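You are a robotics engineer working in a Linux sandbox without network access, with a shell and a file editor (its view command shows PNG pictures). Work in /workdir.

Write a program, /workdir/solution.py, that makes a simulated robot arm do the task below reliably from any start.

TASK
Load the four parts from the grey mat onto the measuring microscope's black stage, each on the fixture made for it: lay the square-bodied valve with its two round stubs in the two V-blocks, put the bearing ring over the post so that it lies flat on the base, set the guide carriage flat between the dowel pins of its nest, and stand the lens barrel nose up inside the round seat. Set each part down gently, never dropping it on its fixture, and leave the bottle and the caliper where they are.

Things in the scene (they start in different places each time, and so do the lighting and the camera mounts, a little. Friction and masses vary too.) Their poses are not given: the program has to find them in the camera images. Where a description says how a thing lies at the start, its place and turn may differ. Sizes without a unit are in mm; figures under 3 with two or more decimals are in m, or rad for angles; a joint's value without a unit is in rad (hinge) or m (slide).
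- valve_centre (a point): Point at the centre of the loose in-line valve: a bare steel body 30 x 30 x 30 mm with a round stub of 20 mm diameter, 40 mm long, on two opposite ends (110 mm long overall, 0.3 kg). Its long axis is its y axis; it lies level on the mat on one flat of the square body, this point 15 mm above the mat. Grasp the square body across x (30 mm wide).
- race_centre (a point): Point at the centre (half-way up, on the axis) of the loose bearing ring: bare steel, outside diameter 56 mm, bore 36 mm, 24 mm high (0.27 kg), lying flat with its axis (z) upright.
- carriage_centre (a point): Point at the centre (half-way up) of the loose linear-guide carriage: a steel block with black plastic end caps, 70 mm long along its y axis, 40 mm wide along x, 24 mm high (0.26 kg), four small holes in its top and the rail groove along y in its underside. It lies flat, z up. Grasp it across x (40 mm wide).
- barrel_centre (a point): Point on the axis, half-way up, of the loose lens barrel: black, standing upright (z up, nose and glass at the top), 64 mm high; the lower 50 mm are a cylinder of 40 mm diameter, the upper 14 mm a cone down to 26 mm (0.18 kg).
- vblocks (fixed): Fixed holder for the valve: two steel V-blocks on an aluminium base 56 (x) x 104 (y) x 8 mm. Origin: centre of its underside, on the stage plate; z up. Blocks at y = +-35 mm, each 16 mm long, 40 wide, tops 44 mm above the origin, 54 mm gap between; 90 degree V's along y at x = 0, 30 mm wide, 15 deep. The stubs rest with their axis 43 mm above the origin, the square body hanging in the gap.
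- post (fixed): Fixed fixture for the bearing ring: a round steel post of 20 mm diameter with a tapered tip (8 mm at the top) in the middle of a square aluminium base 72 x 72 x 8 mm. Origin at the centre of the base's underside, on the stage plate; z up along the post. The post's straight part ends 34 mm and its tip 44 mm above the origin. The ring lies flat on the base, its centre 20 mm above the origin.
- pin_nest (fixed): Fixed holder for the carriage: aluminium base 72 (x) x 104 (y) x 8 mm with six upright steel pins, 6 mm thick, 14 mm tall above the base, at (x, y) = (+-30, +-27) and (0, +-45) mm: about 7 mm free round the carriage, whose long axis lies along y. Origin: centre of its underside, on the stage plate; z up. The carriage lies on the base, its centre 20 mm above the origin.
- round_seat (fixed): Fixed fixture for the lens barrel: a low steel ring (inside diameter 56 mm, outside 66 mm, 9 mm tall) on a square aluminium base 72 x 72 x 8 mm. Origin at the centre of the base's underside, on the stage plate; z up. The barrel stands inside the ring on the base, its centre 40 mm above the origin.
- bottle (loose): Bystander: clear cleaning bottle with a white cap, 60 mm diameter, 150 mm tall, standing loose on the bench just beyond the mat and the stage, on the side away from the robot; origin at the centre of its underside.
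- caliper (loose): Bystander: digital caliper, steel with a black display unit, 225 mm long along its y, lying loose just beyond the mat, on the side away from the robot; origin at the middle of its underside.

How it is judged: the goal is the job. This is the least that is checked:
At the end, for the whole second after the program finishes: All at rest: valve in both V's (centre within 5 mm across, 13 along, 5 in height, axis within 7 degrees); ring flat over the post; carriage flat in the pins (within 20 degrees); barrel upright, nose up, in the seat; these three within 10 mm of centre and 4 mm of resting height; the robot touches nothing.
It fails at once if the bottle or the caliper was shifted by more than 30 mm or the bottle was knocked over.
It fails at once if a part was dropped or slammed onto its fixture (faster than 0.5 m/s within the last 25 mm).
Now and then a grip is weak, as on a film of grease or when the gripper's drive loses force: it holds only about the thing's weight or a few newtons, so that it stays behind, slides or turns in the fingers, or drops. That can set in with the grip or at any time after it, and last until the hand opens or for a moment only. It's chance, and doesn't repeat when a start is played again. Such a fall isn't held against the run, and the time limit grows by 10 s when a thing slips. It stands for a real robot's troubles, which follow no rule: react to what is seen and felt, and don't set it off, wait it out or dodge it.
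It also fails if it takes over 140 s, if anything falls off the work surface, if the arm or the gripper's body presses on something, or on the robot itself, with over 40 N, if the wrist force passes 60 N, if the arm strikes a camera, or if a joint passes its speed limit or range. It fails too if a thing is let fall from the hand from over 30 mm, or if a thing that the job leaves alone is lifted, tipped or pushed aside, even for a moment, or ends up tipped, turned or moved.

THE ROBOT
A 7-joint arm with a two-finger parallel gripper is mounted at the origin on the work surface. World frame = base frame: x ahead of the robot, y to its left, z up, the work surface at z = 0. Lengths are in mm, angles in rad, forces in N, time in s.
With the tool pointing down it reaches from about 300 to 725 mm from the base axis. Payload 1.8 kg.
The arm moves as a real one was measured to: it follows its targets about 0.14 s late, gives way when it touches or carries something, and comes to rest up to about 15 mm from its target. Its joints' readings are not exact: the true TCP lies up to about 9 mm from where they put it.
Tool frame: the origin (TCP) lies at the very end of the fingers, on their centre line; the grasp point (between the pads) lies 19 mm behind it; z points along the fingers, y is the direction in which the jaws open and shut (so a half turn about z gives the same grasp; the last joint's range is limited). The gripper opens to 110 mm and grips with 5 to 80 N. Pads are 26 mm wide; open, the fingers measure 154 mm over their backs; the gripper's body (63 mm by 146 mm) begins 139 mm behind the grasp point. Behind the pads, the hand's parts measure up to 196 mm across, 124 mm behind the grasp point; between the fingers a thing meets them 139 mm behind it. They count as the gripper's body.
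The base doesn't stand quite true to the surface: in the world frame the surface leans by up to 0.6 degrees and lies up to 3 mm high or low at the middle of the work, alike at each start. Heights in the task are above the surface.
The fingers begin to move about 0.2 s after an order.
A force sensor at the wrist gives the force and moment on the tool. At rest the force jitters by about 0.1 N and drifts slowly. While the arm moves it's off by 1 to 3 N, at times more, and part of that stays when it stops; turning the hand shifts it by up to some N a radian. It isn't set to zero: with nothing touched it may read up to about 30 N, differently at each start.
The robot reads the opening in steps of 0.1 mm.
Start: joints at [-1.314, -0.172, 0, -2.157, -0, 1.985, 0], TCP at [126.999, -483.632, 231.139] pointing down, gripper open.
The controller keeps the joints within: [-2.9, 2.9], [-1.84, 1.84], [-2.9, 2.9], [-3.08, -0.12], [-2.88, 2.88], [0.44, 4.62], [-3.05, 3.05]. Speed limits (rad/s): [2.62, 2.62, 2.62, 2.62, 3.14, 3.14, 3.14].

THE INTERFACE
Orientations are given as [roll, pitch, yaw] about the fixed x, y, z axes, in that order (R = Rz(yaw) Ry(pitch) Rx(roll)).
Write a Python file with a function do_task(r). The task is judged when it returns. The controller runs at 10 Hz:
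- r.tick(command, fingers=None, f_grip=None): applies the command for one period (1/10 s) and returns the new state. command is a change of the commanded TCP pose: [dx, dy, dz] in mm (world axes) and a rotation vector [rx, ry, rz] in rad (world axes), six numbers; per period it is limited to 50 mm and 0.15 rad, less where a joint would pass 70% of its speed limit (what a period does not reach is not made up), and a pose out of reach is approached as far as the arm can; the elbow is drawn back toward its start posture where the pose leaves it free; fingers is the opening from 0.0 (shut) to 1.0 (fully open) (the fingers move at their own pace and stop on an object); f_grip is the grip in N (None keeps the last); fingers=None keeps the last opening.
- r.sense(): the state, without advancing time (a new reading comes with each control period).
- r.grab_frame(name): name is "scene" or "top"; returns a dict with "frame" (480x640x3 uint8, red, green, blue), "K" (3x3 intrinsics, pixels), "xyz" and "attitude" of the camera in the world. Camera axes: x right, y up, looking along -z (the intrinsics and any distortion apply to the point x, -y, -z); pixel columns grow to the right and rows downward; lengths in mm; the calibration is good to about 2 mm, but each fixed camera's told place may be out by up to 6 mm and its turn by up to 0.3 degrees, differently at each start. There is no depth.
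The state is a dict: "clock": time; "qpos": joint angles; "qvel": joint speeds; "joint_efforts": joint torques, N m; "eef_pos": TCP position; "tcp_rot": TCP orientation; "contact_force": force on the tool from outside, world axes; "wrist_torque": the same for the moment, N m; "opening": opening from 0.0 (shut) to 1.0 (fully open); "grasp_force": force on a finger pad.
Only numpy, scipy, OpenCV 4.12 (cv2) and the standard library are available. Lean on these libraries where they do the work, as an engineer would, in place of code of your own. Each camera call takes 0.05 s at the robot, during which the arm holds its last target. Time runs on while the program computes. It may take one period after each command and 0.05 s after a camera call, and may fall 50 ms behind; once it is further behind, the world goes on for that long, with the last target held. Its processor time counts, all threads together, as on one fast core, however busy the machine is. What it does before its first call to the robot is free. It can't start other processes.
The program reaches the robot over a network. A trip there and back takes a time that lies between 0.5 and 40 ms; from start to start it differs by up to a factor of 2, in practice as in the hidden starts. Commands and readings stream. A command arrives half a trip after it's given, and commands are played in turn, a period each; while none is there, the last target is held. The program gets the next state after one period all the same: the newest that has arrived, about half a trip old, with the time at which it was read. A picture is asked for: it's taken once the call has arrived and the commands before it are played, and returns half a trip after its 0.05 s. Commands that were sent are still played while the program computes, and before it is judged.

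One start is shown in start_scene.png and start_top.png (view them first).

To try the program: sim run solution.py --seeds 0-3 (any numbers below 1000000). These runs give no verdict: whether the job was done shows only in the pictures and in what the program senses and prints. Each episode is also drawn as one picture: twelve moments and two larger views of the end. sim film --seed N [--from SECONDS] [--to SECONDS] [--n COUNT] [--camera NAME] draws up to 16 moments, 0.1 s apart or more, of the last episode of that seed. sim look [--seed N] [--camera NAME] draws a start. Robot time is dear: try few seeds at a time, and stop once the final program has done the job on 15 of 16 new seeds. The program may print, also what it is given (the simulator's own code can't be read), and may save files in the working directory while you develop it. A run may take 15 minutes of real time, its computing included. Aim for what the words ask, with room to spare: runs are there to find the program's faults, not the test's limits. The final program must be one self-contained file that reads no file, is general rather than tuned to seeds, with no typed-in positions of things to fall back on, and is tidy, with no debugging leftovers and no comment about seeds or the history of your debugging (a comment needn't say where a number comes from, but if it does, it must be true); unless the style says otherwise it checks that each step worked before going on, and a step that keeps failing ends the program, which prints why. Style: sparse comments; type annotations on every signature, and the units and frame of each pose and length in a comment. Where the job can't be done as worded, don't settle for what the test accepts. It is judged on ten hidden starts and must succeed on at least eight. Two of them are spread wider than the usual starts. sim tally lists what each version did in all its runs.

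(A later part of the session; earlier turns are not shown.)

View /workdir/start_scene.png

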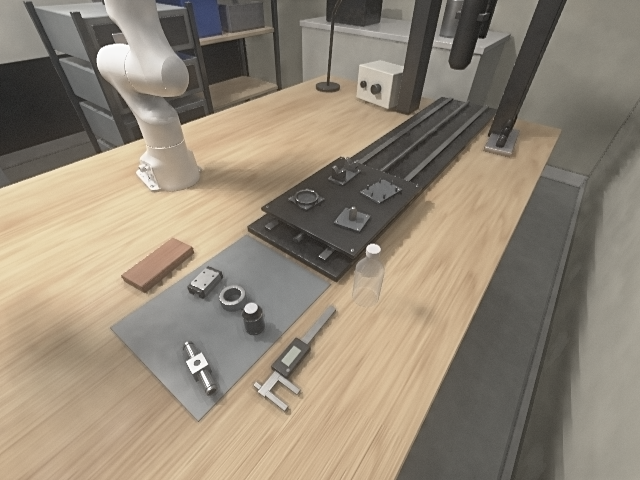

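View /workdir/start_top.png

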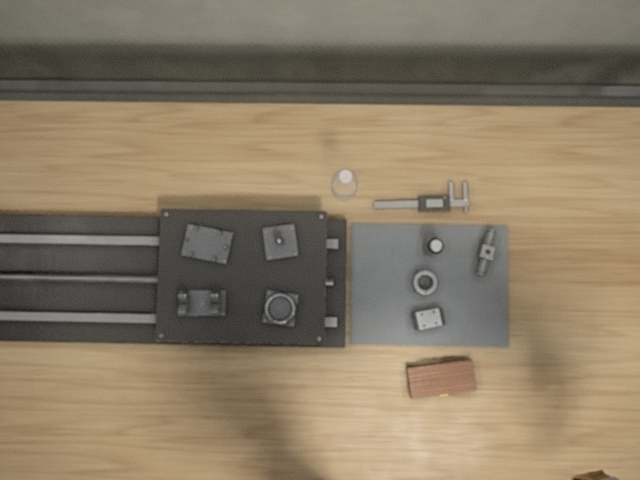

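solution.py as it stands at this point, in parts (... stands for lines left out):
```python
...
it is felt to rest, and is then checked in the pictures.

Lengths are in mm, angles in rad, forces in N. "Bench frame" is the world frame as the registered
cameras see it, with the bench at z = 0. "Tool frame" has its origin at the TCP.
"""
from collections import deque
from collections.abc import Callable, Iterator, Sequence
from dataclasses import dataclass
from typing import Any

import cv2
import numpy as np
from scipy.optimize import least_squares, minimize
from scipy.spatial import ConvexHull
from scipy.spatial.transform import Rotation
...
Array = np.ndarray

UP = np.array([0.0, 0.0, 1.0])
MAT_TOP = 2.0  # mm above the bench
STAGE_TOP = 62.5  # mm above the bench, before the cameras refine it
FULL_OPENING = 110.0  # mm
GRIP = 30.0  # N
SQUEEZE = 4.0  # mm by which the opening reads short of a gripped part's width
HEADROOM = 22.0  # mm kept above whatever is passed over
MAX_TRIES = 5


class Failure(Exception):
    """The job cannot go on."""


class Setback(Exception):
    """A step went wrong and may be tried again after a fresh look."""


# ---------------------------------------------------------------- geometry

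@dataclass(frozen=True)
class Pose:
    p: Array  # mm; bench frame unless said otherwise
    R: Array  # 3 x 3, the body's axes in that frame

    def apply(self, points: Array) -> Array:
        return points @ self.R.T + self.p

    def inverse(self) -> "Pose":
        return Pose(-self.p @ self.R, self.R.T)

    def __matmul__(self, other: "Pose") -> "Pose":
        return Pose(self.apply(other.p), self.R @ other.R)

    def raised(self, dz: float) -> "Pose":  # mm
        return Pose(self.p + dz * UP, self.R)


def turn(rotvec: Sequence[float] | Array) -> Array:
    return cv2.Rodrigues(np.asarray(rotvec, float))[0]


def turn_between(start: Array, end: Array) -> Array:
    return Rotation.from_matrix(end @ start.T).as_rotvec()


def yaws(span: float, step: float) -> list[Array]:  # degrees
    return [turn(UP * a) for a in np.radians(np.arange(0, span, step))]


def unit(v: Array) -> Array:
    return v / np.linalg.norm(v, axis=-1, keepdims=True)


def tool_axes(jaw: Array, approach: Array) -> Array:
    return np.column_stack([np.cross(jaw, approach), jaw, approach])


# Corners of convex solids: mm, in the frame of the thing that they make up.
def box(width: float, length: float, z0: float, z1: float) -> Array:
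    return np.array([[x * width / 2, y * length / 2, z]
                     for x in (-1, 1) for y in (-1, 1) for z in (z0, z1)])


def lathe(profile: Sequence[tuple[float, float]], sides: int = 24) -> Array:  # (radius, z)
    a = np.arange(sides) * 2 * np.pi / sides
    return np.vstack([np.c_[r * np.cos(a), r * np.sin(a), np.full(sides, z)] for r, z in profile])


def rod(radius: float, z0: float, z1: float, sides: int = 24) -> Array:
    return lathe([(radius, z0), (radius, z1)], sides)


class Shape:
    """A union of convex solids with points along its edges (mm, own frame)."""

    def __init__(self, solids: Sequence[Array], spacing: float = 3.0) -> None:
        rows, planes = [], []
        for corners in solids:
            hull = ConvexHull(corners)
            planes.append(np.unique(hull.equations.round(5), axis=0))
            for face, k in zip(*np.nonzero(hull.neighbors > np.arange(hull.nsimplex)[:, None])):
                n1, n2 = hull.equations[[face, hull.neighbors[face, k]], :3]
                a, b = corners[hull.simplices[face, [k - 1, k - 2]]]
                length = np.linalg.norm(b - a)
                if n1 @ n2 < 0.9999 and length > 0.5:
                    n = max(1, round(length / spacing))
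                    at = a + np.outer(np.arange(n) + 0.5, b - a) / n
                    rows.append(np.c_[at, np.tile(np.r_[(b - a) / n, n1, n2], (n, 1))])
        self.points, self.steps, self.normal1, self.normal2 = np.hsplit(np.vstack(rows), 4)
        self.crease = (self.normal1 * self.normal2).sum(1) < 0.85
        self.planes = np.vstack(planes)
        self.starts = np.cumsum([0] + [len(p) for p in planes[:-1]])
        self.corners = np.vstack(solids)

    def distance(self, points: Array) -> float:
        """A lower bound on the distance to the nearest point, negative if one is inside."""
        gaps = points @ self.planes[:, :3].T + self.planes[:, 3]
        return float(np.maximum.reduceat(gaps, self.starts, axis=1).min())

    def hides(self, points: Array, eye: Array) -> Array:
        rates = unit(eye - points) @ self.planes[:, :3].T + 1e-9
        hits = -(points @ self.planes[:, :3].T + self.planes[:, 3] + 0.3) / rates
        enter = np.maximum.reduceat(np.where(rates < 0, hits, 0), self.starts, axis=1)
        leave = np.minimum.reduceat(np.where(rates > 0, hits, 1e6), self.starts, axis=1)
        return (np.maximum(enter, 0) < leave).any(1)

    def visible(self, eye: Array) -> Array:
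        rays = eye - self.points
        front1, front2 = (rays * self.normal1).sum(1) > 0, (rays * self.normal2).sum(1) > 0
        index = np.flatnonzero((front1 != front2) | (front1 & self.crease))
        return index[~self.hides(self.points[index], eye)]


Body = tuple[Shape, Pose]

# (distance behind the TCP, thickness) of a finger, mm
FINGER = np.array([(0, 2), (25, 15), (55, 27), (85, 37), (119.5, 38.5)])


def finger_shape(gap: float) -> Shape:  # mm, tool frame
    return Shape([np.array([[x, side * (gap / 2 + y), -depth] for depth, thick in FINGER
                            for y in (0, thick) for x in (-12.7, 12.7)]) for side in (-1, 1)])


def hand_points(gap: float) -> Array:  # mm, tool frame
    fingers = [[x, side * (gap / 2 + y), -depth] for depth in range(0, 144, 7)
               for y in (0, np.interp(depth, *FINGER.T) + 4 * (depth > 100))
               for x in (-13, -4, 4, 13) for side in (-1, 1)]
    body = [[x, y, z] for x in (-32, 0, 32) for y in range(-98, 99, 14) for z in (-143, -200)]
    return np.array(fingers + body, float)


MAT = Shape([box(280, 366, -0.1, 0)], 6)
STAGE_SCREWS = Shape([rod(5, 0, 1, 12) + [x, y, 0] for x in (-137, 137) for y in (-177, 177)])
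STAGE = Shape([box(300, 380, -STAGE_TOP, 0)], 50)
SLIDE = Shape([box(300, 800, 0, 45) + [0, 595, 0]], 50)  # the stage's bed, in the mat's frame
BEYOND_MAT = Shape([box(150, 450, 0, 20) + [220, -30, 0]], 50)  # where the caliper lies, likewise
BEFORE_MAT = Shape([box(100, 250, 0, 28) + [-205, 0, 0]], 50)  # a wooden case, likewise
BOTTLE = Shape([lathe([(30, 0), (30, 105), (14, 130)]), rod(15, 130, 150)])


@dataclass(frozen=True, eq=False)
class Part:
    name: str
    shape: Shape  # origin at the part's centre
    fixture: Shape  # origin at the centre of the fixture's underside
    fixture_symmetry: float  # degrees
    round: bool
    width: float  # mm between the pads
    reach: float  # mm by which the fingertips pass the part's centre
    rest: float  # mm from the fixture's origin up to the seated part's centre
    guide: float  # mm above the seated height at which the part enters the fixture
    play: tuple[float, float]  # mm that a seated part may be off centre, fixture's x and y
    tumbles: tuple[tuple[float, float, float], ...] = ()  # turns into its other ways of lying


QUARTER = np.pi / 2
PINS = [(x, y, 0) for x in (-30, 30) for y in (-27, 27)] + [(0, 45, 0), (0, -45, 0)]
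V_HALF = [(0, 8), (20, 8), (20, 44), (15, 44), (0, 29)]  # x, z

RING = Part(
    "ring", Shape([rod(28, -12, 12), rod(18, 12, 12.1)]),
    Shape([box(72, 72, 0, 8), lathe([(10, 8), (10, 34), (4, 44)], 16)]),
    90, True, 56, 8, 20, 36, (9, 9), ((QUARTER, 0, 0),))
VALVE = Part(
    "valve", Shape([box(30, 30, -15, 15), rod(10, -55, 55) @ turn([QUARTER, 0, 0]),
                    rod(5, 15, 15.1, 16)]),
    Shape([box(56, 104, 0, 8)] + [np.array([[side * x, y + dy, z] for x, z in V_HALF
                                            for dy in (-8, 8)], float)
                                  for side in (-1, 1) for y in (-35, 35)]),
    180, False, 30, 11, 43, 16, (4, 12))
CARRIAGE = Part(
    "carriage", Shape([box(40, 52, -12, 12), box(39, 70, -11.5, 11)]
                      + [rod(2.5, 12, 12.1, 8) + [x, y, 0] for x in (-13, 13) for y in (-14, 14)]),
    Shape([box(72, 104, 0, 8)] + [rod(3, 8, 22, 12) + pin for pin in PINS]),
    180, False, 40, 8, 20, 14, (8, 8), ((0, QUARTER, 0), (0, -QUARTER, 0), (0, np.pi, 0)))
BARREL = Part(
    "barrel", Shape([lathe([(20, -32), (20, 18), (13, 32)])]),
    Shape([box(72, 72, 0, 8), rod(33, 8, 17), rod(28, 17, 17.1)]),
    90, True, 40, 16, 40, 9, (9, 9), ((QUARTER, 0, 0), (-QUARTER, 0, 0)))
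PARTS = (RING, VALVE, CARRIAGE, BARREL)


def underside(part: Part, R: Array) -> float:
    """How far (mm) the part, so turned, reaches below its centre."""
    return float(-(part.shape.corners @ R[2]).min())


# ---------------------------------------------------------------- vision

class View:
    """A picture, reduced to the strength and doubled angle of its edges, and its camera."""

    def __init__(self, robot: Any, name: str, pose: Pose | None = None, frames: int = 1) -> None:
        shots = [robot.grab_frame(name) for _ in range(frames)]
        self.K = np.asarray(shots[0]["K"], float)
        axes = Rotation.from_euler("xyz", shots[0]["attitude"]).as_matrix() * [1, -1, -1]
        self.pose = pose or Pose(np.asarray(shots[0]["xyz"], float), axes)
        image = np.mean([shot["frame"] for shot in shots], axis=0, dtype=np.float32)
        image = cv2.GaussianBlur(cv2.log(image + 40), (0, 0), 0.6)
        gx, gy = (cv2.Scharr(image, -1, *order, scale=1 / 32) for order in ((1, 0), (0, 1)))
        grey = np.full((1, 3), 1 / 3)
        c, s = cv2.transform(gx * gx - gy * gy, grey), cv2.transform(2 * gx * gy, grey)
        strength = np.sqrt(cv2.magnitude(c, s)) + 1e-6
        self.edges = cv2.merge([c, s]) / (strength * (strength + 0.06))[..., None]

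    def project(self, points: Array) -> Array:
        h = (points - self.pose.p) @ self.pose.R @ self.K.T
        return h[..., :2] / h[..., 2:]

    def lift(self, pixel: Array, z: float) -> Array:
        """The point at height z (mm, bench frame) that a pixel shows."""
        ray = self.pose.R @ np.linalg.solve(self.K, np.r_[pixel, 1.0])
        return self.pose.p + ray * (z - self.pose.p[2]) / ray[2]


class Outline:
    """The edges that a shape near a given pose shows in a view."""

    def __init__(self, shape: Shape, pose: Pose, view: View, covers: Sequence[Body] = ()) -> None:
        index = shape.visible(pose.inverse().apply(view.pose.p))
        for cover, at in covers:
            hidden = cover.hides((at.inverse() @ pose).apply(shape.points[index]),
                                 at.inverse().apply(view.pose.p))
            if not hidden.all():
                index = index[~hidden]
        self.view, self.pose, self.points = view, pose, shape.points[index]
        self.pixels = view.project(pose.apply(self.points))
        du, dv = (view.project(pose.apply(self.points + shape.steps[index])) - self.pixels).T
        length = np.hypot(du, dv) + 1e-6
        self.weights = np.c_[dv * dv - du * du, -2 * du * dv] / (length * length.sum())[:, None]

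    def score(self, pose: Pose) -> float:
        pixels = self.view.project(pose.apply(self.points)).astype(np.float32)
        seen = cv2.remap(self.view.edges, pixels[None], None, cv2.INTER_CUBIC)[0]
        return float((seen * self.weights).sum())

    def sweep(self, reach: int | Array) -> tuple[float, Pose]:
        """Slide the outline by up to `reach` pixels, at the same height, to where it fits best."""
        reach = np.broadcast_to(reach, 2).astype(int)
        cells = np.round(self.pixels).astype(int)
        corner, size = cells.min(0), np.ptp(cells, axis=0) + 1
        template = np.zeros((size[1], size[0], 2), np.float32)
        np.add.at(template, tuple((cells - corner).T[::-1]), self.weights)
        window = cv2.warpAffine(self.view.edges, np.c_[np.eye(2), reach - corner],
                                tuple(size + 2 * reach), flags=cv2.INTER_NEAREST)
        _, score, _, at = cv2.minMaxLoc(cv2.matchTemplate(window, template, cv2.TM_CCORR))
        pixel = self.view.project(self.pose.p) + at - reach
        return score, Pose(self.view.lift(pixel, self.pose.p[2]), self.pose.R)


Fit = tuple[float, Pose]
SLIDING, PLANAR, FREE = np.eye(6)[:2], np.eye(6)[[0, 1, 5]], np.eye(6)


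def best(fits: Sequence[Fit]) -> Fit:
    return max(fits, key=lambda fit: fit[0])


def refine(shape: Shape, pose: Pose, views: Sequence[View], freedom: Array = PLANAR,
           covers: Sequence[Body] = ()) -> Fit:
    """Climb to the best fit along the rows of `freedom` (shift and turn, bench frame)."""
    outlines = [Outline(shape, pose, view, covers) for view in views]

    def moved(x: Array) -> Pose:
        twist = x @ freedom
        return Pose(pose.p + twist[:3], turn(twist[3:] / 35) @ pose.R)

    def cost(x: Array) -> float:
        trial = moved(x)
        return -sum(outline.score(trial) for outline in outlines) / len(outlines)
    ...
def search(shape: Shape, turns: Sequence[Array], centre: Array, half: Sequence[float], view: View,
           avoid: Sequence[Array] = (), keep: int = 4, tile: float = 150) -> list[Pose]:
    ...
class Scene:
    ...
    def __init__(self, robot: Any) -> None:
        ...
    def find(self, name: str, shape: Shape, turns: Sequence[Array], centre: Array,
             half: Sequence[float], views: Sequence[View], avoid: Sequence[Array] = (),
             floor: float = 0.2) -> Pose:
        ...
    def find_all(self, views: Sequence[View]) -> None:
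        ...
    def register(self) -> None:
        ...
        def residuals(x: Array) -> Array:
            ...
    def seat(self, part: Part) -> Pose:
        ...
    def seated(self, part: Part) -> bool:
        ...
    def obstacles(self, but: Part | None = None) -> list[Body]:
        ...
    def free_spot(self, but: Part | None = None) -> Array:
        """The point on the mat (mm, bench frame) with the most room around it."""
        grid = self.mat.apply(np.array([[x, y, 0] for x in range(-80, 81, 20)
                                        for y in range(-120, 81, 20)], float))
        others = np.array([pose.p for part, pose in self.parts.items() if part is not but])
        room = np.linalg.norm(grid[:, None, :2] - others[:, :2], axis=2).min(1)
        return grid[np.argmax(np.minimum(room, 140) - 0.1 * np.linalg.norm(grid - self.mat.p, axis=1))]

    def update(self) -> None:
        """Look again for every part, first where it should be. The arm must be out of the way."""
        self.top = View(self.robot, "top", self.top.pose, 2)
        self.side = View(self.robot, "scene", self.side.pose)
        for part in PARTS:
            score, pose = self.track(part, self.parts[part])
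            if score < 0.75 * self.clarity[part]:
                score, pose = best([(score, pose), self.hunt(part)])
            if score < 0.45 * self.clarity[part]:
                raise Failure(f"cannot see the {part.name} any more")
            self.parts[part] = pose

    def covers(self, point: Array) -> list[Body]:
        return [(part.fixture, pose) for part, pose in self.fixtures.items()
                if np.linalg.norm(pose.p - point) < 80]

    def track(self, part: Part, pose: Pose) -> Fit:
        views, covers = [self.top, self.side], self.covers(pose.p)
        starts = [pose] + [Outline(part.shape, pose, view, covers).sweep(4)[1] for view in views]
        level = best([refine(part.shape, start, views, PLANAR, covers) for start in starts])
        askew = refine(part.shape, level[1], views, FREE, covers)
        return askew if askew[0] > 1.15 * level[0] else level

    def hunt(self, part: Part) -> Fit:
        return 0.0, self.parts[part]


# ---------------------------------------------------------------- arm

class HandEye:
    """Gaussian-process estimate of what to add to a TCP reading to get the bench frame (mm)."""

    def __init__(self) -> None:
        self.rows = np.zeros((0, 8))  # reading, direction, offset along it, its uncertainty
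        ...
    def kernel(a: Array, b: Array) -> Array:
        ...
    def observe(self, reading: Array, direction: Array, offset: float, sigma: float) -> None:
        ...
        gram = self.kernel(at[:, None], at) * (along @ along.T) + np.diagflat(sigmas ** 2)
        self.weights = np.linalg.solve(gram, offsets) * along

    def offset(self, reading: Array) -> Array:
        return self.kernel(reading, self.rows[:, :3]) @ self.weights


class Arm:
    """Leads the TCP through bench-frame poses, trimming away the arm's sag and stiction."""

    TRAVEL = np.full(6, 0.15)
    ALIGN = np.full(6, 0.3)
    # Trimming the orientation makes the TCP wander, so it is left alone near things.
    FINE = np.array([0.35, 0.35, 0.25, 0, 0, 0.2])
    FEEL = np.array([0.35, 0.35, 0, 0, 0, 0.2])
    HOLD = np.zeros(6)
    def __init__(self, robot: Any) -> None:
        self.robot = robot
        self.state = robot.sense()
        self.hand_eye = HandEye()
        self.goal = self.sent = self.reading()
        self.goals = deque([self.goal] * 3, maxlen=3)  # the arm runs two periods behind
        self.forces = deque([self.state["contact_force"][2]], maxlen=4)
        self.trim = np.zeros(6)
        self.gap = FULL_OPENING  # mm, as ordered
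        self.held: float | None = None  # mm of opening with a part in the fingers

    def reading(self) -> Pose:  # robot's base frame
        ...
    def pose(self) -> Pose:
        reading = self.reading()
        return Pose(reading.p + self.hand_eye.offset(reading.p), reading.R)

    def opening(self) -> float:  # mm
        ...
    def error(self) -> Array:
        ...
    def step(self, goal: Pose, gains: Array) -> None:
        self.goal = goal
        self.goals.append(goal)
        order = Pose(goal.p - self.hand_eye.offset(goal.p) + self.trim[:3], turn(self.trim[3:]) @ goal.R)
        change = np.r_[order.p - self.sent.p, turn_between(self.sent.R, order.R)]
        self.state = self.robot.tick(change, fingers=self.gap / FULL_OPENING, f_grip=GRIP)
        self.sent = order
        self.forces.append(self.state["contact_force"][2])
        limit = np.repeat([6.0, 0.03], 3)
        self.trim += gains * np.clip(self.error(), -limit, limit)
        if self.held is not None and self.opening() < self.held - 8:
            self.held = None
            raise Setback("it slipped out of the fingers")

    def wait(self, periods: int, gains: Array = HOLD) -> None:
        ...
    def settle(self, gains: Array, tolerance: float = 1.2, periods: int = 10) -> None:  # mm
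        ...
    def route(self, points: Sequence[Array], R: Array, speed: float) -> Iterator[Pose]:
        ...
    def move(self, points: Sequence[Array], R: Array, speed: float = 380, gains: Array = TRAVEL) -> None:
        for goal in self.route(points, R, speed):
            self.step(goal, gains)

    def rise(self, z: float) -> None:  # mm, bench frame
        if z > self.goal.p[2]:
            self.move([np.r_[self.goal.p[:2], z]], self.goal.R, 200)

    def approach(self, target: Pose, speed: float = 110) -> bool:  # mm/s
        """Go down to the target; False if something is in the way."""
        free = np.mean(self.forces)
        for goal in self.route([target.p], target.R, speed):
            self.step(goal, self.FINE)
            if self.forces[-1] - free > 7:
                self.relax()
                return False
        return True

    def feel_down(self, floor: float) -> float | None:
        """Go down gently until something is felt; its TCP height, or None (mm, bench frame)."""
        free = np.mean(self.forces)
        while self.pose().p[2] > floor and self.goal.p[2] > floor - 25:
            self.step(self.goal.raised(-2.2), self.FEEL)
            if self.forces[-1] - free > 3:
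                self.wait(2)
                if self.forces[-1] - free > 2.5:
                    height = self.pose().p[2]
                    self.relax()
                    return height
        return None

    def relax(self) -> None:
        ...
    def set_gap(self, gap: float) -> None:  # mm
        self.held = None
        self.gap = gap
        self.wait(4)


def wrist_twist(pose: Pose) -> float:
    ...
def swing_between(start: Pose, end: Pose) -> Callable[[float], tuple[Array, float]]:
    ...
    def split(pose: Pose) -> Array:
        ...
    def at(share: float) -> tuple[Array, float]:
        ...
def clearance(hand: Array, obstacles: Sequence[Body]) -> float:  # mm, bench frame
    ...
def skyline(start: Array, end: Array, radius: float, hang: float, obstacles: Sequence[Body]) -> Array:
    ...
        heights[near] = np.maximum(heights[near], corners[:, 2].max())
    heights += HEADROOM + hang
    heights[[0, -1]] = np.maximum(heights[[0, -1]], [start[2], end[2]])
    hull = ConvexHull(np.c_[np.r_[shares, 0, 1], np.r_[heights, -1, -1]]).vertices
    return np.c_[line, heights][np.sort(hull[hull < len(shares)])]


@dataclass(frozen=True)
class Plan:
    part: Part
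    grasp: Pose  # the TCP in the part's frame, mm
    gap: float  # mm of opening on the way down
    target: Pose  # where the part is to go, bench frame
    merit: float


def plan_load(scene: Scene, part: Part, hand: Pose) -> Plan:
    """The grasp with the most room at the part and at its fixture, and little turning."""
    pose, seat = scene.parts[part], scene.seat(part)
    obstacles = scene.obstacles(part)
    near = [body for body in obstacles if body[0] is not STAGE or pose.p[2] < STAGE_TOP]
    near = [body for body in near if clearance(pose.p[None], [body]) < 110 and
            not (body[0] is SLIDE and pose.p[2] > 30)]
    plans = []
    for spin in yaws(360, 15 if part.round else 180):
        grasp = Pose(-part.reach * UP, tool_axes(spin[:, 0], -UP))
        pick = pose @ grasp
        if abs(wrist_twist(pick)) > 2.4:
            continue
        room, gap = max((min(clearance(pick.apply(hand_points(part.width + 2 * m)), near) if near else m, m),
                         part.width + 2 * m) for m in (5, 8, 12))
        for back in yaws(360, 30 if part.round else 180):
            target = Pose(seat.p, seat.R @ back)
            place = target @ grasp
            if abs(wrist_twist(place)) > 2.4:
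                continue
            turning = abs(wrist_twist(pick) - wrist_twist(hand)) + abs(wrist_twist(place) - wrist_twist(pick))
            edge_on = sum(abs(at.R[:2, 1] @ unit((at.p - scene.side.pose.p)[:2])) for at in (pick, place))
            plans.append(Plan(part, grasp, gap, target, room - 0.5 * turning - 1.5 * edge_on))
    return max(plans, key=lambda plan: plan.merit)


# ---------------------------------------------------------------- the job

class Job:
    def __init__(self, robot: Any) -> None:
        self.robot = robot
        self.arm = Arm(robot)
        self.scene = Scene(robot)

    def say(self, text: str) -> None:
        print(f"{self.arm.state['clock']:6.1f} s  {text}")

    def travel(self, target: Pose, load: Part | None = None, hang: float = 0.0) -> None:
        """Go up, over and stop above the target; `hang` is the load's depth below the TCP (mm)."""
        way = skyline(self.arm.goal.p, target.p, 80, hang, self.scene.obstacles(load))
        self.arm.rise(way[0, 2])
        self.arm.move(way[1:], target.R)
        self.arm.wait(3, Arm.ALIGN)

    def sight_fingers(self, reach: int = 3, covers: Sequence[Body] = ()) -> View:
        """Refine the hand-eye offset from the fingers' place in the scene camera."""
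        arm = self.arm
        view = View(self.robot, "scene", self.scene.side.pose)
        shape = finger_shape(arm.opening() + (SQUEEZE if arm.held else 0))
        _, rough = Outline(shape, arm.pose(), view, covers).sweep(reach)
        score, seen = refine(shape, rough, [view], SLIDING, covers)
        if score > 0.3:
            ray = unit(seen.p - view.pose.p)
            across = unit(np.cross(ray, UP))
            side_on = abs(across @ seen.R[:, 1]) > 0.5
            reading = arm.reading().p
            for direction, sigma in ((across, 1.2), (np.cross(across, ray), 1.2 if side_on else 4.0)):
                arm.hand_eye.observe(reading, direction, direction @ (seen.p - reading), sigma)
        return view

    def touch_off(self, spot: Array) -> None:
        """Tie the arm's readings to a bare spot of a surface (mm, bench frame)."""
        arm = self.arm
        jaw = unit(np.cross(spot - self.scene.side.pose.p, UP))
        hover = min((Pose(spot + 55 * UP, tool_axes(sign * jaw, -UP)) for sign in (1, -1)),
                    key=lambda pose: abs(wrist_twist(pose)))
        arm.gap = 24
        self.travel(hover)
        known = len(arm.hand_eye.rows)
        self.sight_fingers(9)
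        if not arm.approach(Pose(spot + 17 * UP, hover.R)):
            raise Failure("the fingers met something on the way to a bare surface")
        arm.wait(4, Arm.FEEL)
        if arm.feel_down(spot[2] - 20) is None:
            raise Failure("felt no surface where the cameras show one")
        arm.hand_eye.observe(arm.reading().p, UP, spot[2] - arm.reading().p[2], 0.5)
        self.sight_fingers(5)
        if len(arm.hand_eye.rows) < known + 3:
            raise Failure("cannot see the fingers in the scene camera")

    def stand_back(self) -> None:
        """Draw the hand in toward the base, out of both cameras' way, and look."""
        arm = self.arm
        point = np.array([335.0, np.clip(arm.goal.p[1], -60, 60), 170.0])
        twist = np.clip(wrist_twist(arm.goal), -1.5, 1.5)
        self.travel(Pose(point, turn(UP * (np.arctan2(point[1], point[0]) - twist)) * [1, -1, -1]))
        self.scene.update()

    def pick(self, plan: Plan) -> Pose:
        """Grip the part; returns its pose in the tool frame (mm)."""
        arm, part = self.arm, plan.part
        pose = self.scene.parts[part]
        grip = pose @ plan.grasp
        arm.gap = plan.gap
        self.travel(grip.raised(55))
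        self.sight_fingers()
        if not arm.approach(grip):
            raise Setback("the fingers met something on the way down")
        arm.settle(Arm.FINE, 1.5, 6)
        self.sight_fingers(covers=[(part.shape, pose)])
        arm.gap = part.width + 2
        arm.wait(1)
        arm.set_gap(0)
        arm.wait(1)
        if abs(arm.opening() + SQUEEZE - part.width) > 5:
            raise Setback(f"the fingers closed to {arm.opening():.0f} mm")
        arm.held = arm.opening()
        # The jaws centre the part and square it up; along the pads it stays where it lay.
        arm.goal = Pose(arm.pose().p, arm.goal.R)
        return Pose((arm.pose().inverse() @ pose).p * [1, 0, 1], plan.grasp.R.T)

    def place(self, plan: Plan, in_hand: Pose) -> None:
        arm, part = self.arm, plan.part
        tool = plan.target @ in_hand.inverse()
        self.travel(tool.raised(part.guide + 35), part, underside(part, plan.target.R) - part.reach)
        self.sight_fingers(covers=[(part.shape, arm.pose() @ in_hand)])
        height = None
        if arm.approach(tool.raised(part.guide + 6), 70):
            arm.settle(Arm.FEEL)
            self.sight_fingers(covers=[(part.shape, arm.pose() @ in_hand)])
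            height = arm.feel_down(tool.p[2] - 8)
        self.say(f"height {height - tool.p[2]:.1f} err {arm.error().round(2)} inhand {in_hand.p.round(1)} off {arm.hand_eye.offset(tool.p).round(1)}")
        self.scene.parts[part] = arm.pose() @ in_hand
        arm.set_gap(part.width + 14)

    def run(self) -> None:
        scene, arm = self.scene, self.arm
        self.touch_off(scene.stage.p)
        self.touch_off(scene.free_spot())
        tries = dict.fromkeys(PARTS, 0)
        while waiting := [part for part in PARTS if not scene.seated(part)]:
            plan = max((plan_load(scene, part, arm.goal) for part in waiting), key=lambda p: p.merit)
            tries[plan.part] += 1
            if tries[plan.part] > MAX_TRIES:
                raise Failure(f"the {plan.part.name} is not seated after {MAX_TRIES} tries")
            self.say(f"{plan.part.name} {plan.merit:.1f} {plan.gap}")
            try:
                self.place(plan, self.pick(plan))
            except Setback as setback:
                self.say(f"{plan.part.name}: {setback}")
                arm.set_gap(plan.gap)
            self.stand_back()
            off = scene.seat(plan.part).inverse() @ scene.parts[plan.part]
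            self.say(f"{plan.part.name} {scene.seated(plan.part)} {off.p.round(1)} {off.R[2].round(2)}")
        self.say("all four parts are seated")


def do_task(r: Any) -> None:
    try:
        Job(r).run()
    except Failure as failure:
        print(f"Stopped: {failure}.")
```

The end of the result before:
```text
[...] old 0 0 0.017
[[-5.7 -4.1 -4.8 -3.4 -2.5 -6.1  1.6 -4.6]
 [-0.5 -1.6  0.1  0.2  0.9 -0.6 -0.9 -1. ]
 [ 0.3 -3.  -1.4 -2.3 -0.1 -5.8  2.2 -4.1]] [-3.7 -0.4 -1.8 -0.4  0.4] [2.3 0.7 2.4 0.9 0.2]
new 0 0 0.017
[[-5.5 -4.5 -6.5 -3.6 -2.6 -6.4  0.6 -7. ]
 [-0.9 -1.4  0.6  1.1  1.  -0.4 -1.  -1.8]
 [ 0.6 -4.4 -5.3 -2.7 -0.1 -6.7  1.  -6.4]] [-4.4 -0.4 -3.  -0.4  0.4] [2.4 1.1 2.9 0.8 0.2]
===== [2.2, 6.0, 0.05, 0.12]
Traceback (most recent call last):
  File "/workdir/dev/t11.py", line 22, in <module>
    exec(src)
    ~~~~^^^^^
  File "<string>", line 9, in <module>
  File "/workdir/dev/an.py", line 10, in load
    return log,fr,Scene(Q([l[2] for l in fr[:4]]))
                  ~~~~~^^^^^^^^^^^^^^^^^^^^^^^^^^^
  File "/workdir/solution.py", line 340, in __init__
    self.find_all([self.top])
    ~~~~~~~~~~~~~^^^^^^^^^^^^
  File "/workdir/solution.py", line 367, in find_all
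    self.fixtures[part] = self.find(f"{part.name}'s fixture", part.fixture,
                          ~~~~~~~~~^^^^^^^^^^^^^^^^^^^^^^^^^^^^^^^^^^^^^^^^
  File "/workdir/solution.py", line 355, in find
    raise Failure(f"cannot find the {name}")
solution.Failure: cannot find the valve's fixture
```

```bash
cd /workdir; python3 - <<'E'
s=open('solution.py').read()
def rep(a,b,n=1):
    global s
    assert s.count(a)>=1,a
    s=s.replace(a,b)
def between(a,b,new):
    global s
    i=s.index(a); j=s.index(b,i); s=s[:i]+new+s[j:]
rep('''SQUEEZE = 4.0  # mm by which the opening reads short of a gripped part's width
''','''SQUEEZE = 3.0  # mm by which the opening reads short of a gripped part's width
DROOP = 0.017  # rad by which the fingers lean toward the base, unknown to the joints
''')
rep('''    body = [[x, y, z] for x in (-32, 0, 32) for y in range(-98, 99, 14) for z in (-143, -200)]
    return np.array(fingers + body, float)
''','''    body = [[x, y, z] for x in (-32, 0, 32) for y in range(-98, 99, 14) for z in (-143, -200)]
    return np.vstack([fingers, body, rod(65, -320, -250, 12)])
''')
rep('''SLIDE = Shape([box(300, 800, 0, 45) + [0, 595, 0]], 50)  # the stage's bed, in the mat's frame
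''','''SLIDE = Shape([box(300, 800, 0, 26) + [0, 593, 0]], 50)  # the stage's bed, in the mat's frame
''')
rep('''Shape([box(40, 52, -12, 12), box(39, 70, -11.5, 11)]''','''Shape([box(40, 52, -12, 12), box(39, 70, -11.5, 11), box(15, 70, -12.1, -12)]''')
rep('''        self.hand_eye = HandEye()
        self.goal = self.sent = self.reading()
''','''        self.hand_eye = HandEye()
        self.goal, self.sent = self.pose(), self.reading()
''')
rep('''        return Pose(reading.p + self.hand_eye.offset(reading.p), reading.R)
''','''        return Pose(reading.p + self.hand_eye.offset(reading.p), droop(reading.p) @ reading.R)
''')
rep('''        order = Pose(goal.p - self.hand_eye.offset(goal.p) + self.trim[:3], turn(self.trim[3:]) @ goal.R)
''','''        order = Pose(goal.p - self.hand_eye.offset(goal.p) + self.trim[:3],
                     turn(self.trim[3:]) @ droop(goal.p).T @ goal.R)
''')
rep('''class Arm:
''','''def droop(point: Array) -> Array:  # mm, bench frame
    return turn(DROOP * unit(np.cross(UP, point)))


class Arm:
''')
rep("self.held: float | None = None  # mm of opening with a part in the fingers","self.held = False")
rep('''        if self.held is not None and self.opening() < self.held - 8:
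            self.held = None
''','''        if self.held and self.opening() < 12:
            self.held = False
''')
rep('''        self.held = None
        self.gap = gap''','''        self.held = False
        self.gap = gap''')
between('    def approach(self','    def feel_down','''    def approach(self, points: Sequence[Array], speed: float = 110) -> bool:  # mm, mm/s
        """Go down through the points (bench frame); False if something is in the way."""
        free = np.mean(self.forces)
        for goal in self.route(points, self.goal.R, speed):
            self.step(goal, self.FINE)
            if self.forces[-1] - free > 6:
                self.relax()
                return False
        return True

''')
between('    def update(self)','    def covers(','''    def update(self, suspect: Part | None) -> None:
        """Look again for every part, first where it should be. The arm must be out of the way."""
        self.top = View(self.robot, "top", self.top.pose, 2)
        self.side = View(self.robot, "scene", self.side.pose)
        for part in sorted(PARTS, key=lambda part: part is suspect):
            score, pose = self.track(part, self.parts[part])
            if score < (0.9 if part is suspect else 0.62) * self.clarity[part]:
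                score, pose = best([(score, pose), self.track(part, self.seat(part)), *self.hunt(part)])
            if score < 0.45 * self.clarity[part]:
                raise Failure(f"cannot see the {part.name} any more")
            self.parts[part] = pose

''')
between('    def hunt(self','# ---------------------------------------------------------------- arm','''    def floor(self, point: Array) -> float:
        """Height of the mat, the stage or its bed under a point (mm, bench frame)."""
        for shape, pose in ((STAGE, self.stage), (SLIDE, self.mat)):
            if shape.distance(pose.inverse().apply(np.r_[point[:2], 10.0][None])) < 0:
                return pose.apply(shape.corners)[:, 2].max()
        return MAT_TOP

    def hunt(self, part: Part) -> Iterator[Fit]:
        """Try each way in which the part can lie against the edges that were not there at first."""
        fresh = copy(self.top)
        changed = np.linalg.norm(self.top.edges - self.first_edges, axis=2) > 0.3
        fresh.edges = self.top.edges * cv2.dilate(changed.astype(np.float32), np.ones((5, 5)))[..., None]
        others = [pose.p for other, pose in self.parts.items() if other is not part]
        for tumble in ((0, 0, 0), *part.tumbles):
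            level = not any(tumble)
            turns = [spin @ turn(tumble) for spin in yaws(1 if level and part.round else 180, 9)]
            depth = underside(part, turns[0])
            between = np.r_[(self.mat.p + self.stage.p)[:2] / 2, MAT_TOP + depth]
            for rough in (search(part.shape, turns, between, (230, 470), fresh, others, 2, 240)
                          + search(part.shape, turns, self.stage.p + depth * UP, (150, 190), fresh,
                                   others, 3, 190)):
                pixel = self.top.project(rough.p)
                ray = [Pose(self.top.lift(pixel, self.floor(rough.p) + depth + rise), rough.R)
                       for rise in range(0, 37, 4)]
                outline = Outline(part.shape, ray[0], self.side)
                for start in {0, int(np.argmax([outline.score(pose) for pose in ray]))}:
                    score, pose = self.track(part, ray[start])
                    yield score * (1 if level else 0.9) * (1 if start == 0 else 0.9), pose


''')
rep("from dataclasses import dataclass\n","from copy import copy\nfrom dataclasses import dataclass\n")
between('@dataclass(frozen=True)\nclass Plan','def do_task','''@dataclass(frozen=True)
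class Plan:
    part: Part
    grasp: Pose  # the TCP in the part's frame, mm
    width: float  # mm between the pads when gripping
    gap: float  # mm of opening on the way down
    target: Pose  # where the part is to go: mm, bench frame
    on_fixture: bool
    merit: float


def within_reach(tool: Pose) -> bool:
    wrist = np.hypot(*(tool.p - 360 * tool.R[:, 2])[:2])
    if tool.R[2, 2] < -0.95:
        return abs(wrist_twist(tool)) < 2.4
    return abs(wrist_twist(tool)) < 2.0 and 380 < wrist < 660


def choose(scene: Scene, part: Part, hand: Pose, grasps: Sequence[Pose], targets: Sequence[Pose],
           on_fixture: bool) -> Plan | None:
    """The grasp (part's frame) and target (bench frame) with the most room and little turning."""
    pose, obstacles = scene.parts[part], scene.obstacles(part)
    near = [body for body in obstacles if clearance(pose.p[None], [body]) < 250]
    plans = []
    for grasp in grasps:
        pick = pose @ grasp
        if not within_reach(pick):
            continue
        width = float(np.ptp(part.shape.corners @ grasp.R[:, 1]))
        room, gap = max((min(clearance(pick.apply(hand_points(width + 2 * margin)), near), margin),
                         width + 2 * margin) for margin in (5, 8, 12))
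        for target in targets:
            place = target @ grasp
            if within_reach(place):
                turning = np.abs(np.diff([wrist_twist(tool) for tool in (hand, pick, place)])).sum()
                edge_on = sum(abs(tool.R[:2, 1] @ unit((tool.p - scene.side.pose.p)[:2]))
                              for tool in (pick, place))
                lean = 2 + pick.R[2, 2] + place.R[2, 2]
                plans.append(Plan(part, grasp, width, gap, target, on_fixture,
                                  room - 0.5 * turning - 1.5 * edge_on - 10 * lean))
    return max(plans, key=lambda plan: plan.merit, default=None)


def plan_move(scene: Scene, part: Part, hand: Pose) -> Plan:
    """Plan to load the part or, if it has fallen over, to turn it back up on the mat."""
    pose, seat = scene.parts[part], scene.seat(part)
    tilt = np.arccos(np.clip(pose.R[2, 2], -1, 1))
    if tilt < 0.8:
        grasps = [Pose(-part.reach * UP, tool_axes(spin[:, 0], -UP))
                  for spin in yaws(360, 15 if part.round else 180)]
        targets = [Pose(seat.p, seat.R @ spin) for spin in yaws(360, 30 if part.round else 180)]
        plan = choose(scene, part, hand, grasps, targets, True)
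    else:
        axis = unit(np.cross(pose.R[:, 2], UP) if tilt < 2.5 else pose.R[:, 1] * [1, 1, 0])
        jaws = [sign * axis for sign in (1, -1)]
        spot = scene.free_spot(part)

        def roll(angle: float, spins: Sequence[Array]) -> Plan | None:
            """Lean one way to grip and the other to let go, so that the part turns by `angle`."""
            turned = turn(axis * angle) @ pose.R
            low = min(underside(part, pose.R), underside(part, turned))
            reach = min((low - 4 - 13 * np.sin(angle / 2)) / np.cos(angle / 2), 14)
            down = turn(-axis * angle / 2) @ -UP
            grasps = [pose.inverse() @ Pose(pose.p + reach * down, tool_axes(jaw, down)) for jaw in jaws]
            targets = [Pose(spot + underside(part, turned) * UP, spin @ turned) for spin in spins]
            return choose(scene, part, hand, grasps, targets, False)

        # If the arm cannot lean that way, first lay the part where it can: jaws in line with the base.
        heading = np.arctan2(spot[1], spot[0]) - np.arctan2(axis[1], axis[0])
        plan = (roll(min(tilt, QUARTER), yaws(360, 30))
                or roll(0, [turn(UP * (heading + flip)) for flip in (0, np.pi)]))
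    if plan is None or np.hypot(*pose.p[:2]) > 730:
        raise Failure(f"the {part.name} lies where the hand cannot reach it")
    return plan


# ---------------------------------------------------------------- the job

class Job:
    def __init__(self, robot: Any) -> None:
        self.robot = robot
        self.arm = Arm(robot)
        self.scene = Scene(robot)

    def say(self, text: str) -> None:
        print(f"{self.arm.state['clock']:6.1f} s  {text}")

    def travel(self, target: Pose, load: Part | None = None, hang: float = 0.0) -> None:
        """Go up, over and stop above the target; `hang` is the load's depth below the TCP (mm)."""
        way = skyline(self.arm.goal.p, target.p, 80, hang, self.scene.obstacles(load))
        self.arm.rise(way[0, 2])
        self.arm.move(way[1:], target.R)
        self.arm.wait(3, Arm.ALIGN)

    def sight_fingers(self, reach: int = 3, covers: Sequence[Body] = ()) -> View:
        """Refine the hand-eye offset from the fingers' place in the scene camera."""
        arm = self.arm
        view = View(self.robot, "scene", self.scene.side.pose)
        shape = finger_shape(arm.opening())
        _, rough = Outline(shape, arm.pose(), view, covers).sweep(reach)
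        score, seen = refine(shape, rough, [view], SLIDING, covers)
        if score > 0.3:
            ray = unit(seen.p - view.pose.p)
            across = unit(np.cross(ray, UP))
            side_on = abs(across @ seen.R[:, 1]) > 0.5
            reading = arm.reading().p
            for direction, sigma in ((across, 1.2), (np.cross(across, ray), 1.2 if side_on else 4.0)):
                arm.hand_eye.observe(reading, direction, direction @ (seen.p - reading), sigma)
        return view

    def sight_load(self, part: Part, in_hand: Pose) -> Array:
        """How far (mm, bench frame, level) the held part is seen from where it should be."""
        arm = self.arm
        view = self.sight_fingers(covers=[(part.shape, arm.pose() @ in_hand)])
        expected = arm.pose() @ in_hand
        covers = [(finger_shape(arm.opening()), arm.pose()), *self.scene.covers(expected.p)]
        _, rough = Outline(part.shape, expected, view, covers).sweep(3)
        score, seen = refine(part.shape, rough, [view], SLIDING, covers)
        self.say(f"   load {score:.2f} {(seen.p-expected.p).round(1)}")
        return seen.p - expected.p

    def touch_off(self, surface: Pose, half: tuple[int, int]) -> None:
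        """Tie the arm's readings to a bare spot within `half` of a surface's centre (mm)."""
        arm = self.arm
        jaw = unit(np.cross(surface.p - self.scene.side.pose.p, UP))
        R = min((tool_axes(sign * jaw, -UP) for sign in (1, -1)),
                key=lambda R: abs(wrist_twist(Pose(surface.p, R))))
        arm.gap = 24
        hand = hand_points(arm.gap) @ R.T
        things = [body for body in self.scene.obstacles() if body[0] is not STAGE]
        shifts = np.stack(np.meshgrid(*(np.linspace(-h, h, 5) for h in half), 0), -1).reshape(-1, 3)
        spot = max(surface.apply(shifts), key=lambda at: min(clearance(hand + at, things), 25)
                   - 0.05 * np.linalg.norm(at - surface.p))
        self.travel(Pose(spot + 55 * UP, R))
        known = len(arm.hand_eye.rows)
        self.sight_fingers(9)
        if not arm.approach([spot + 17 * UP]):
            raise Failure("the fingers met something on the way to a bare surface")
        arm.wait(4, Arm.FEEL)
        if arm.feel_down(spot[2] - 20) is None:
            raise Failure("felt no surface where the cameras show one")
        arm.hand_eye.observe(arm.reading().p, UP, spot[2] - arm.reading().p[2], 0.5)
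        self.sight_fingers(5)
        if len(arm.hand_eye.rows) < known + 3:
            raise Failure("cannot see the fingers in the scene camera")

    def stand_back(self) -> None:
        """Draw the hand in toward the base, out of both cameras' way."""
        point = np.array([335.0, np.clip(self.arm.goal.p[1], -60, 60), 170.0])
        twist = np.clip(wrist_twist(self.arm.goal), -1.5, 1.5)
        self.travel(Pose(point, turn(UP * (np.arctan2(point[1], point[0]) - twist)) * [1, -1, -1]))

    def pick(self, plan: Plan) -> Pose:
        """Grip the part; returns its pose in the tool frame (mm)."""
        arm, part = self.arm, plan.part
        pose = self.scene.parts[part]
        grip = pose @ plan.grasp
        hover = Pose(grip.p - 55 * grip.R[:, 2], grip.R)
        arm.gap = plan.gap
        self.travel(hover)
        self.sight_fingers()
        if not arm.approach([hover.p, grip.p]):
            raise Setback("the fingers met something on the way down")
        arm.settle(Arm.FINE, 1.5, 6)
        self.sight_fingers(covers=[(part.shape, pose)])
        arm.gap = plan.width + 2
        arm.wait(1)
        arm.set_gap(0)
        if abs(arm.opening() + SQUEEZE - plan.width) > 5:
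            raise Setback(f"the fingers closed to {arm.opening():.0f} mm")
        if arm.state["grasp_force"] < GRIP / 2:
            raise Setback("the grip is weak")
        arm.held = True
        arm.goal = Pose(arm.pose().p, arm.goal.R)
        # The jaws centre the part and square it up; along the pads it stays where it lay.
        return Pose((arm.pose().inverse() @ pose).p * [1, 0, 1], plan.grasp.R.T)

    def carry(self, part: Part, in_hand: Pose, target: Pose, height: float) -> Pose:
        """Bring the part `height` mm above the target; returns the tool's pose at the target."""
        tool = target @ in_hand.inverse()
        hang = max(underside(part, (at @ in_hand).R) - (at.R @ in_hand.p)[2] for at in (tool, self.arm.goal))
        self.travel(tool.raised(height), part, hang)
        return tool

    def release(self, plan: Plan, in_hand: Pose, target: Pose) -> None:
        lies = (self.arm.pose() @ in_hand).p
        self.scene.parts[plan.part] = Pose(np.r_[lies[:2], target.p[2]], target.R)
        self.arm.set_gap(plan.width + 16)

    def lay_down(self, plan: Plan, in_hand: Pose, target: Pose) -> None:
        """Set the part on the mat, feeling for it early in case the part hangs low."""
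        tool = self.carry(plan.part, in_hand, target, 50)
        if self.arm.approach([tool.raised(25).p]):
            self.arm.wait(3, Arm.FEEL)
            self.arm.feel_down(tool.p[2] - 10)
        self.release(plan, in_hand, target)

    def load(self, plan: Plan, in_hand: Pose) -> None:
        arm, part = self.arm, plan.part
        tool = self.carry(part, in_hand, plan.target, part.guide + 40)
        self.sight_load(part, in_hand)
        height = None
        if arm.approach([tool.raised(part.guide + 6).p], 70):
            arm.settle(Arm.FEEL)
            self.sight_load(part, in_hand)
            height = arm.feel_down(tool.p[2] - 8)
        self.say(f"   height {(height or 999) - tool.p[2]:.1f} err {arm.error().round(2)} inhand {in_hand.p.round(1)} off {arm.hand_eye.offset(tool.p).round(1)}")
        if height is not None and height - tool.p[2] < 5:
            self.release(plan, in_hand, plan.target)
            return
        spot = self.scene.free_spot(part) + underside(part, plan.target.R) * UP
        self.lay_down(plan, in_hand, Pose(spot, turn(UP * (np.arctan2(spot[1], spot[0]) - np.arctan2(tool.p[1], tool.p[0]))) @ plan.target.R))
        raise Setback("it did not go down to its seat, so it is back on the mat")

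    def run(self) -> None:
        scene, arm = self.scene, self.arm
        self.touch_off(scene.stage, (20, 20))
        self.touch_off(scene.mat, (90, 120))
        tries = dict.fromkeys(PARTS, 0)
        while waiting := [part for part in PARTS if not scene.seated(part)]:
            plan = max((plan_move(scene, part, arm.goal) for part in waiting), key=lambda p: p.merit)
            part, suspect = plan.part, None
            tries[part] += 1
            if tries[part] > MAX_TRIES:
                raise Failure(f"the {part.name} is not seated after {MAX_TRIES} tries")
            self.say(f"{part.name} {plan.merit:.1f} {plan.gap} {plan.on_fixture}")
            try:
                in_hand = self.pick(plan)
                if plan.on_fixture:
                    self.load(plan, in_hand)
                else:
                    suspect = part
                    self.lay_down(plan, in_hand, plan.target)
            except Setback as setback:
                self.say(f"{part.name}: {setback}")
                suspect = part
                arm.set_gap(plan.gap)
            self.stand_back()
            believed = scene.parts[part].p
            scene.update(suspect)
            off = scene.seat(part).inverse() @ scene.parts[part]
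            self.say(f"   {part.name} {scene.seated(part)} {off.p.round(1)} {off.R[2].round(2)} {(scene.parts[part].p-believed).round(1)}")
        self.say("all four parts are seated")


''')
rep("    width: float  # mm between the pads\n","")
for a,b in (("True, 56, 8","True, 8"),("False, 30, 11","False, 11"),("False, 40, 8","False, 8"),("True, 40, 16","True, 16")): rep(a,b)
open('solution.py','w').write(s)
E
cat > dev/hook_flip.py <<'E'

_pm=plan_move
def plan_move(scene,part,hand):
    import dataclasses
    p=_pm(scene,part,hand)
    if p.on_fixture and (PARTS.index(part)+int(scene.top.pose.p[0]))%2:
        t=Pose(p.target.p,p.target.R@turn(UP*np.pi))
        if abs(wrist_twist(t@p.grasp))<2.65: p=dataclasses.replace(p,target=t)
    return p
E
cat solution.py dev/hook_flip.py dev/rec.py > dev/run.py; sim run dev/run.py --seeds 2-5
```

```text
seed 2: ran (72.96 s, 2.92 s of it while the program computed)
  peaks (forces smoothed over 0.04 s; joint_speed as a share of its limit): {'wrist_N': 6.79, 'joint_speed': 0.51}
  printed:
      14.4 s  ring 10.9 80.0 True
      22.0 s     load 0.48 [ 4.5 -2.   0. ]
      23.2 s     load 0.45 [2.4 0.2 0. ]
      26.0 s     height -1.2 err [-0.94 -0.51 -7.35  0.01 -0.01 -0.  ] inhand [-1.7  0.  -8.9] off [-4.   2.1 -9.2]
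      28.6 s     ring True [ 3.1 -1.8  0. ] [0. 0. 1.] [ 2.1 -2.3  0. ]
      28.6 s  barrel 10.0 64.0 True
      38.4 s     load 0.43 [ 4.3 -1.2 -0. ]
      40.0 s     load 0.33 [ 2.4  0.3 -0. ]
      41.6 s     height -1.7 err [-2.72 -1.36 -7.54 -0.02  0.01  0.  ] inhand [  0.7   0.  -15.1] off [-5.7  2.4 -7.2]
      44.0 s     barrel True [-3.5 -7.2  0. ] [0. 0. 1.] [ 4.4 -5.1  0. ]
      44.0 s  carriage 9.5 64.0 True
      50.8 s     load 0.42 [ 3.6 -7.1  0. ]
      52.8 s     load 0.28 [ 2.2 -6.   0. ]
      54.6 s     height 2.3 err [  0.91   0.67 -11.05   0.03   0.01   0.01] inhand [-0.5 -0.  -8.5] off [-2.7  2.9 -8.1]
      57.4 s     carriage True [-0.4  2.6  0. ] [0. 0. 1.] [ 1.2 -2.2  0. ]
      57.4 s  valve 9.4 54.0 True
      65.5 s     load 0.34 [ 4.7 -6.2 -0. ]
      67.3 s     load 0.32 [ 2.7 -5.3  0. ]
      69.0 s     height 2.6 err [ 2.23 -0.11 -7.01  0.01 -0.01  0.  ] inhand [ -1.9  -0.  -13.3] off [-4.5  2.6 -7. ]
      71.4 s     valve True [-0.2  1.7  0. ] [0. 0. 1.] [ 1.8 -1.9  0. ]
      71.4 s  all four parts are seated
    log 50576_0
seed 3: ran (73.13 s, 3.0 s of it while the program computed)
  peaks (forces smoothed over 0.04 s; joint_speed as a share of its limit): {'wrist_N': 5.88, 'joint_speed': 0.6}
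  printed:
      14.3 s  barrel 11.1 64.0 True
      22.6 s     load 0.41 [ 6.2 -2.8 -0. ]
      24.4 s     load 0.55 [ 7.3 -1.1  0. ]
      26.0 s     height 0.6 err [ 0.4   1.12 -9.82  0.02 -0.01 -0.01] inhand [  1.   -0.  -16.6] off [-8.9  0.3 -7.3]
      28.5 s     barrel True [ 4.6 -5.2  0. ] [0. 0. 1.] [ 5.5 -3.8  0. ]
      28.5 s  carriage 10.3 64.0 True
      37.2 s     load 0.28 [  5.2 -10.    0. ]
      39.3 s     load 0.35 [ 4.3 -9.2 -0. ]
      41.0 s     height 2.7 err [  0.51   0.34 -11.53   0.03   0.    -0.  ] inhand [ -0.9   0.  -10. ] off [-7.   0.6 -7.1]
      43.6 s     carriage True [ 1.1 -6.5  0. ] [0. 0. 1.] [ 2.9 -6.1  0. ]
      43.6 s  ring 10.3 80.0 True
      52.2 s     load 0.41 [ 6.5 -4.5  0. ]
      53.5 s     load 0.37 [ 5.2 -2.7  0. ]
      56.7 s     height -0.1 err [ -2.38  -1.03 -12.99  -0.01   0.    -0.  ] inhand [-2.3  0.  -9.8] off [-7.4  0.9 -7. ]
      59.2 s     ring True [-1.2 -4.8  0. ] [0. 0. 1.] [ 2.4 -2.4  0. ]
      59.2 s  valve 9.0 54.0 True
      65.9 s     load 0.34 [ 3.5 -1.5  0. ]
      67.3 s     load 0.33 [ 6.4 -3.4  0. ]
      69.4 s     height 1.7 err [  3.24  -0.29 -10.48  -0.02  -0.01  -0.  ] inhand [ -0.4   0.  -14.9] off [-8.4  1.  -7.2]
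      71.6 s     valve True [ 1.1 -1.3  0. ] [0. 0. 1.] [ 4.1 -1.4  0. ]
      71.6 s  all four parts are seated
    log 51878_0
seed 4: ran (68.41 s, 2.88 s of it while the program computed)
  peaks (forces smoothed over 0.04 s; joint_speed as a share of its limit): {'wrist_N': 6.66, 'joint_speed': 0.52}
  printed:
      13.3 s  barrel 11.0 64.0 True
      19.8 s     load 0.34 [-0.  -0.5  0. ]
      21.9 s     load 0.49 [-1.8 -0.9 -0. ]
      23.6 s     height 0.3 err [ -0.7    0.45 -11.78   0.02  -0.01  -0.  ] inhand [ -0.3   0.  -17.2] off [-9.1  0.3 -7.6]
      26.1 s     barrel True [-4.7 -2.5  0. ] [0. 0. 1.] [ 0.6 -5.   0. ]
      26.1 s  ring 10.5 80.0 True
      34.0 s     load 0.35 [ 4.7 -7.7  0. ]
      36.1 s     load 0.32 [ 2.8 -7.1  0. ]
      39.1 s     height 1.7 err [ -2.82  -1.37 -12.73   0.03   0.     0.  ] inhand [-2.3 -0.  -9.5] off [-8.9  0.6 -6.3]
      41.8 s     ring True [ 3.9 -4.9  0. ] [0. 0. 1.] [ 2.2 -5.5  0. ]
      41.8 s  valve 9.8 54.0 True
      47.8 s     load 0.39 [ 0.4  0.6 -0. ]
      49.5 s     load 0.28 [ 0.3  0.3 -0. ]
      51.3 s     height -0.4 err [ 0.58 -0.31 -6.2  -0.02 -0.01  0.  ] inhand [  0.5  -0.  -12.2] off [-9.2  1.2 -6.9]
      53.4 s     valve True [ 0.5 -3.3  0. ] [0. 0. 1.] [ 1.7 -3.2  0. ]
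      53.4 s  carriage 9.6 64.0 True
      60.8 s     load 0.30 [ 4.6 -7.   0. ]
      62.9 s     load 0.21 [ 4.5 -6.8 -0. ]
      64.5 s     height 2.2 err [-0.81 -0.45 -8.65 -0.01 -0.    0.  ] inhand [ -1.4   0.  -10. ] off [-8.2  0.8 -6.6]
      66.8 s     carriage True [ 0.9 -5.8  0. ] [0. 0. 1.] [ 2.2 -5.4  0. ]
      66.8 s  all four parts are seated
    log 49539_0
seed 5: ran (71.33 s, 3.08 s of it while the program computed)
  peaks (forces smoothed over 0.04 s; joint_speed as a share of its limit): {'wrist_N': 7.82, 'joint_speed': 0.48}
  printed:
      14.1 s  ring 11.2 80.0 True
      20.1 s     load 0.82 [ 0.6 -1.4  0. ]
      21.9 s     load 0.76 [ 0.3 -1.3 -0. ]
      24.6 s     height 0.6 err [-2.62 -0.27 -9.28  0.02 -0.   -0.  ] inhand [-1.9  0.  -7. ] off [-6.1  0.2 -7.5]
      27.1 s     ring True [ 2.8 -0.4  0. ] [0. 0. 1.] [ 0.2 -0.6  0. ]
      27.1 s  barrel 11.2 64.0 True
      35.8 s     load 0.57 [ 1.8 -2.7  0. ]
      37.6 s     load 0.52 [ 2.  -0.3  0. ]
      39.1 s     height -1.2 err [-3.68 -1.22 -8.01 -0.01  0.01 -0.  ] inhand [  0.2   0.  -15.5] off [-6.8  0.5 -6.8]
      41.3 s     barrel True [ 6.6 -3.   0. ] [0. 0. 1.] [ 3.4 -3.4  0. ]
      41.3 s  carriage 9.7 64.0 True
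      49.7 s     load 0.32 [-1.1  3.4 -0. ]
      51.8 s     load 0.31 [-0.6  0.3 -0. ]
      53.5 s     height -1.7 err [-0.61 -0.21 -6.97  0.01  0.01 -0.  ] inhand [  1.   -0.  -10.1] off [-4.3 -1.5 -9.1]
      56.0 s     carriage True [ 0.9 -3.8  0. ] [0. 0. 1.] [ 1.5 -3.7  0. ]
      56.0 s  valve 9.2 54.0 True
      64.1 s     load 0.36 [0.  0.8 0. ]
      65.2 s     load 0.29 [ 0.1 -0.1  0. ]
      67.0 s     height 1.2 err [ 1.03 -0.31 -8.17  0.03 -0.   -0.  ] inhand [ -0.5   0.  -12.6] off [-4.2 -0.9 -8.2]
      69.7 s     valve True [0.8 1.5 0. ] [0. 0. 1.] [ 0.  -2.1  0. ]
      69.7 s  all four parts are seated
    log 50435_0
seed 2 drawn, picture: /workdir/pics/film_27_2.png
seed 3 drawn, picture: /workdir/pics/film_27_3.png
seed 4 drawn, picture: /workdir/pics/film_27_4.png
seed 5 drawn, picture: /workdir/pics/film_27_5.png
4 run
```

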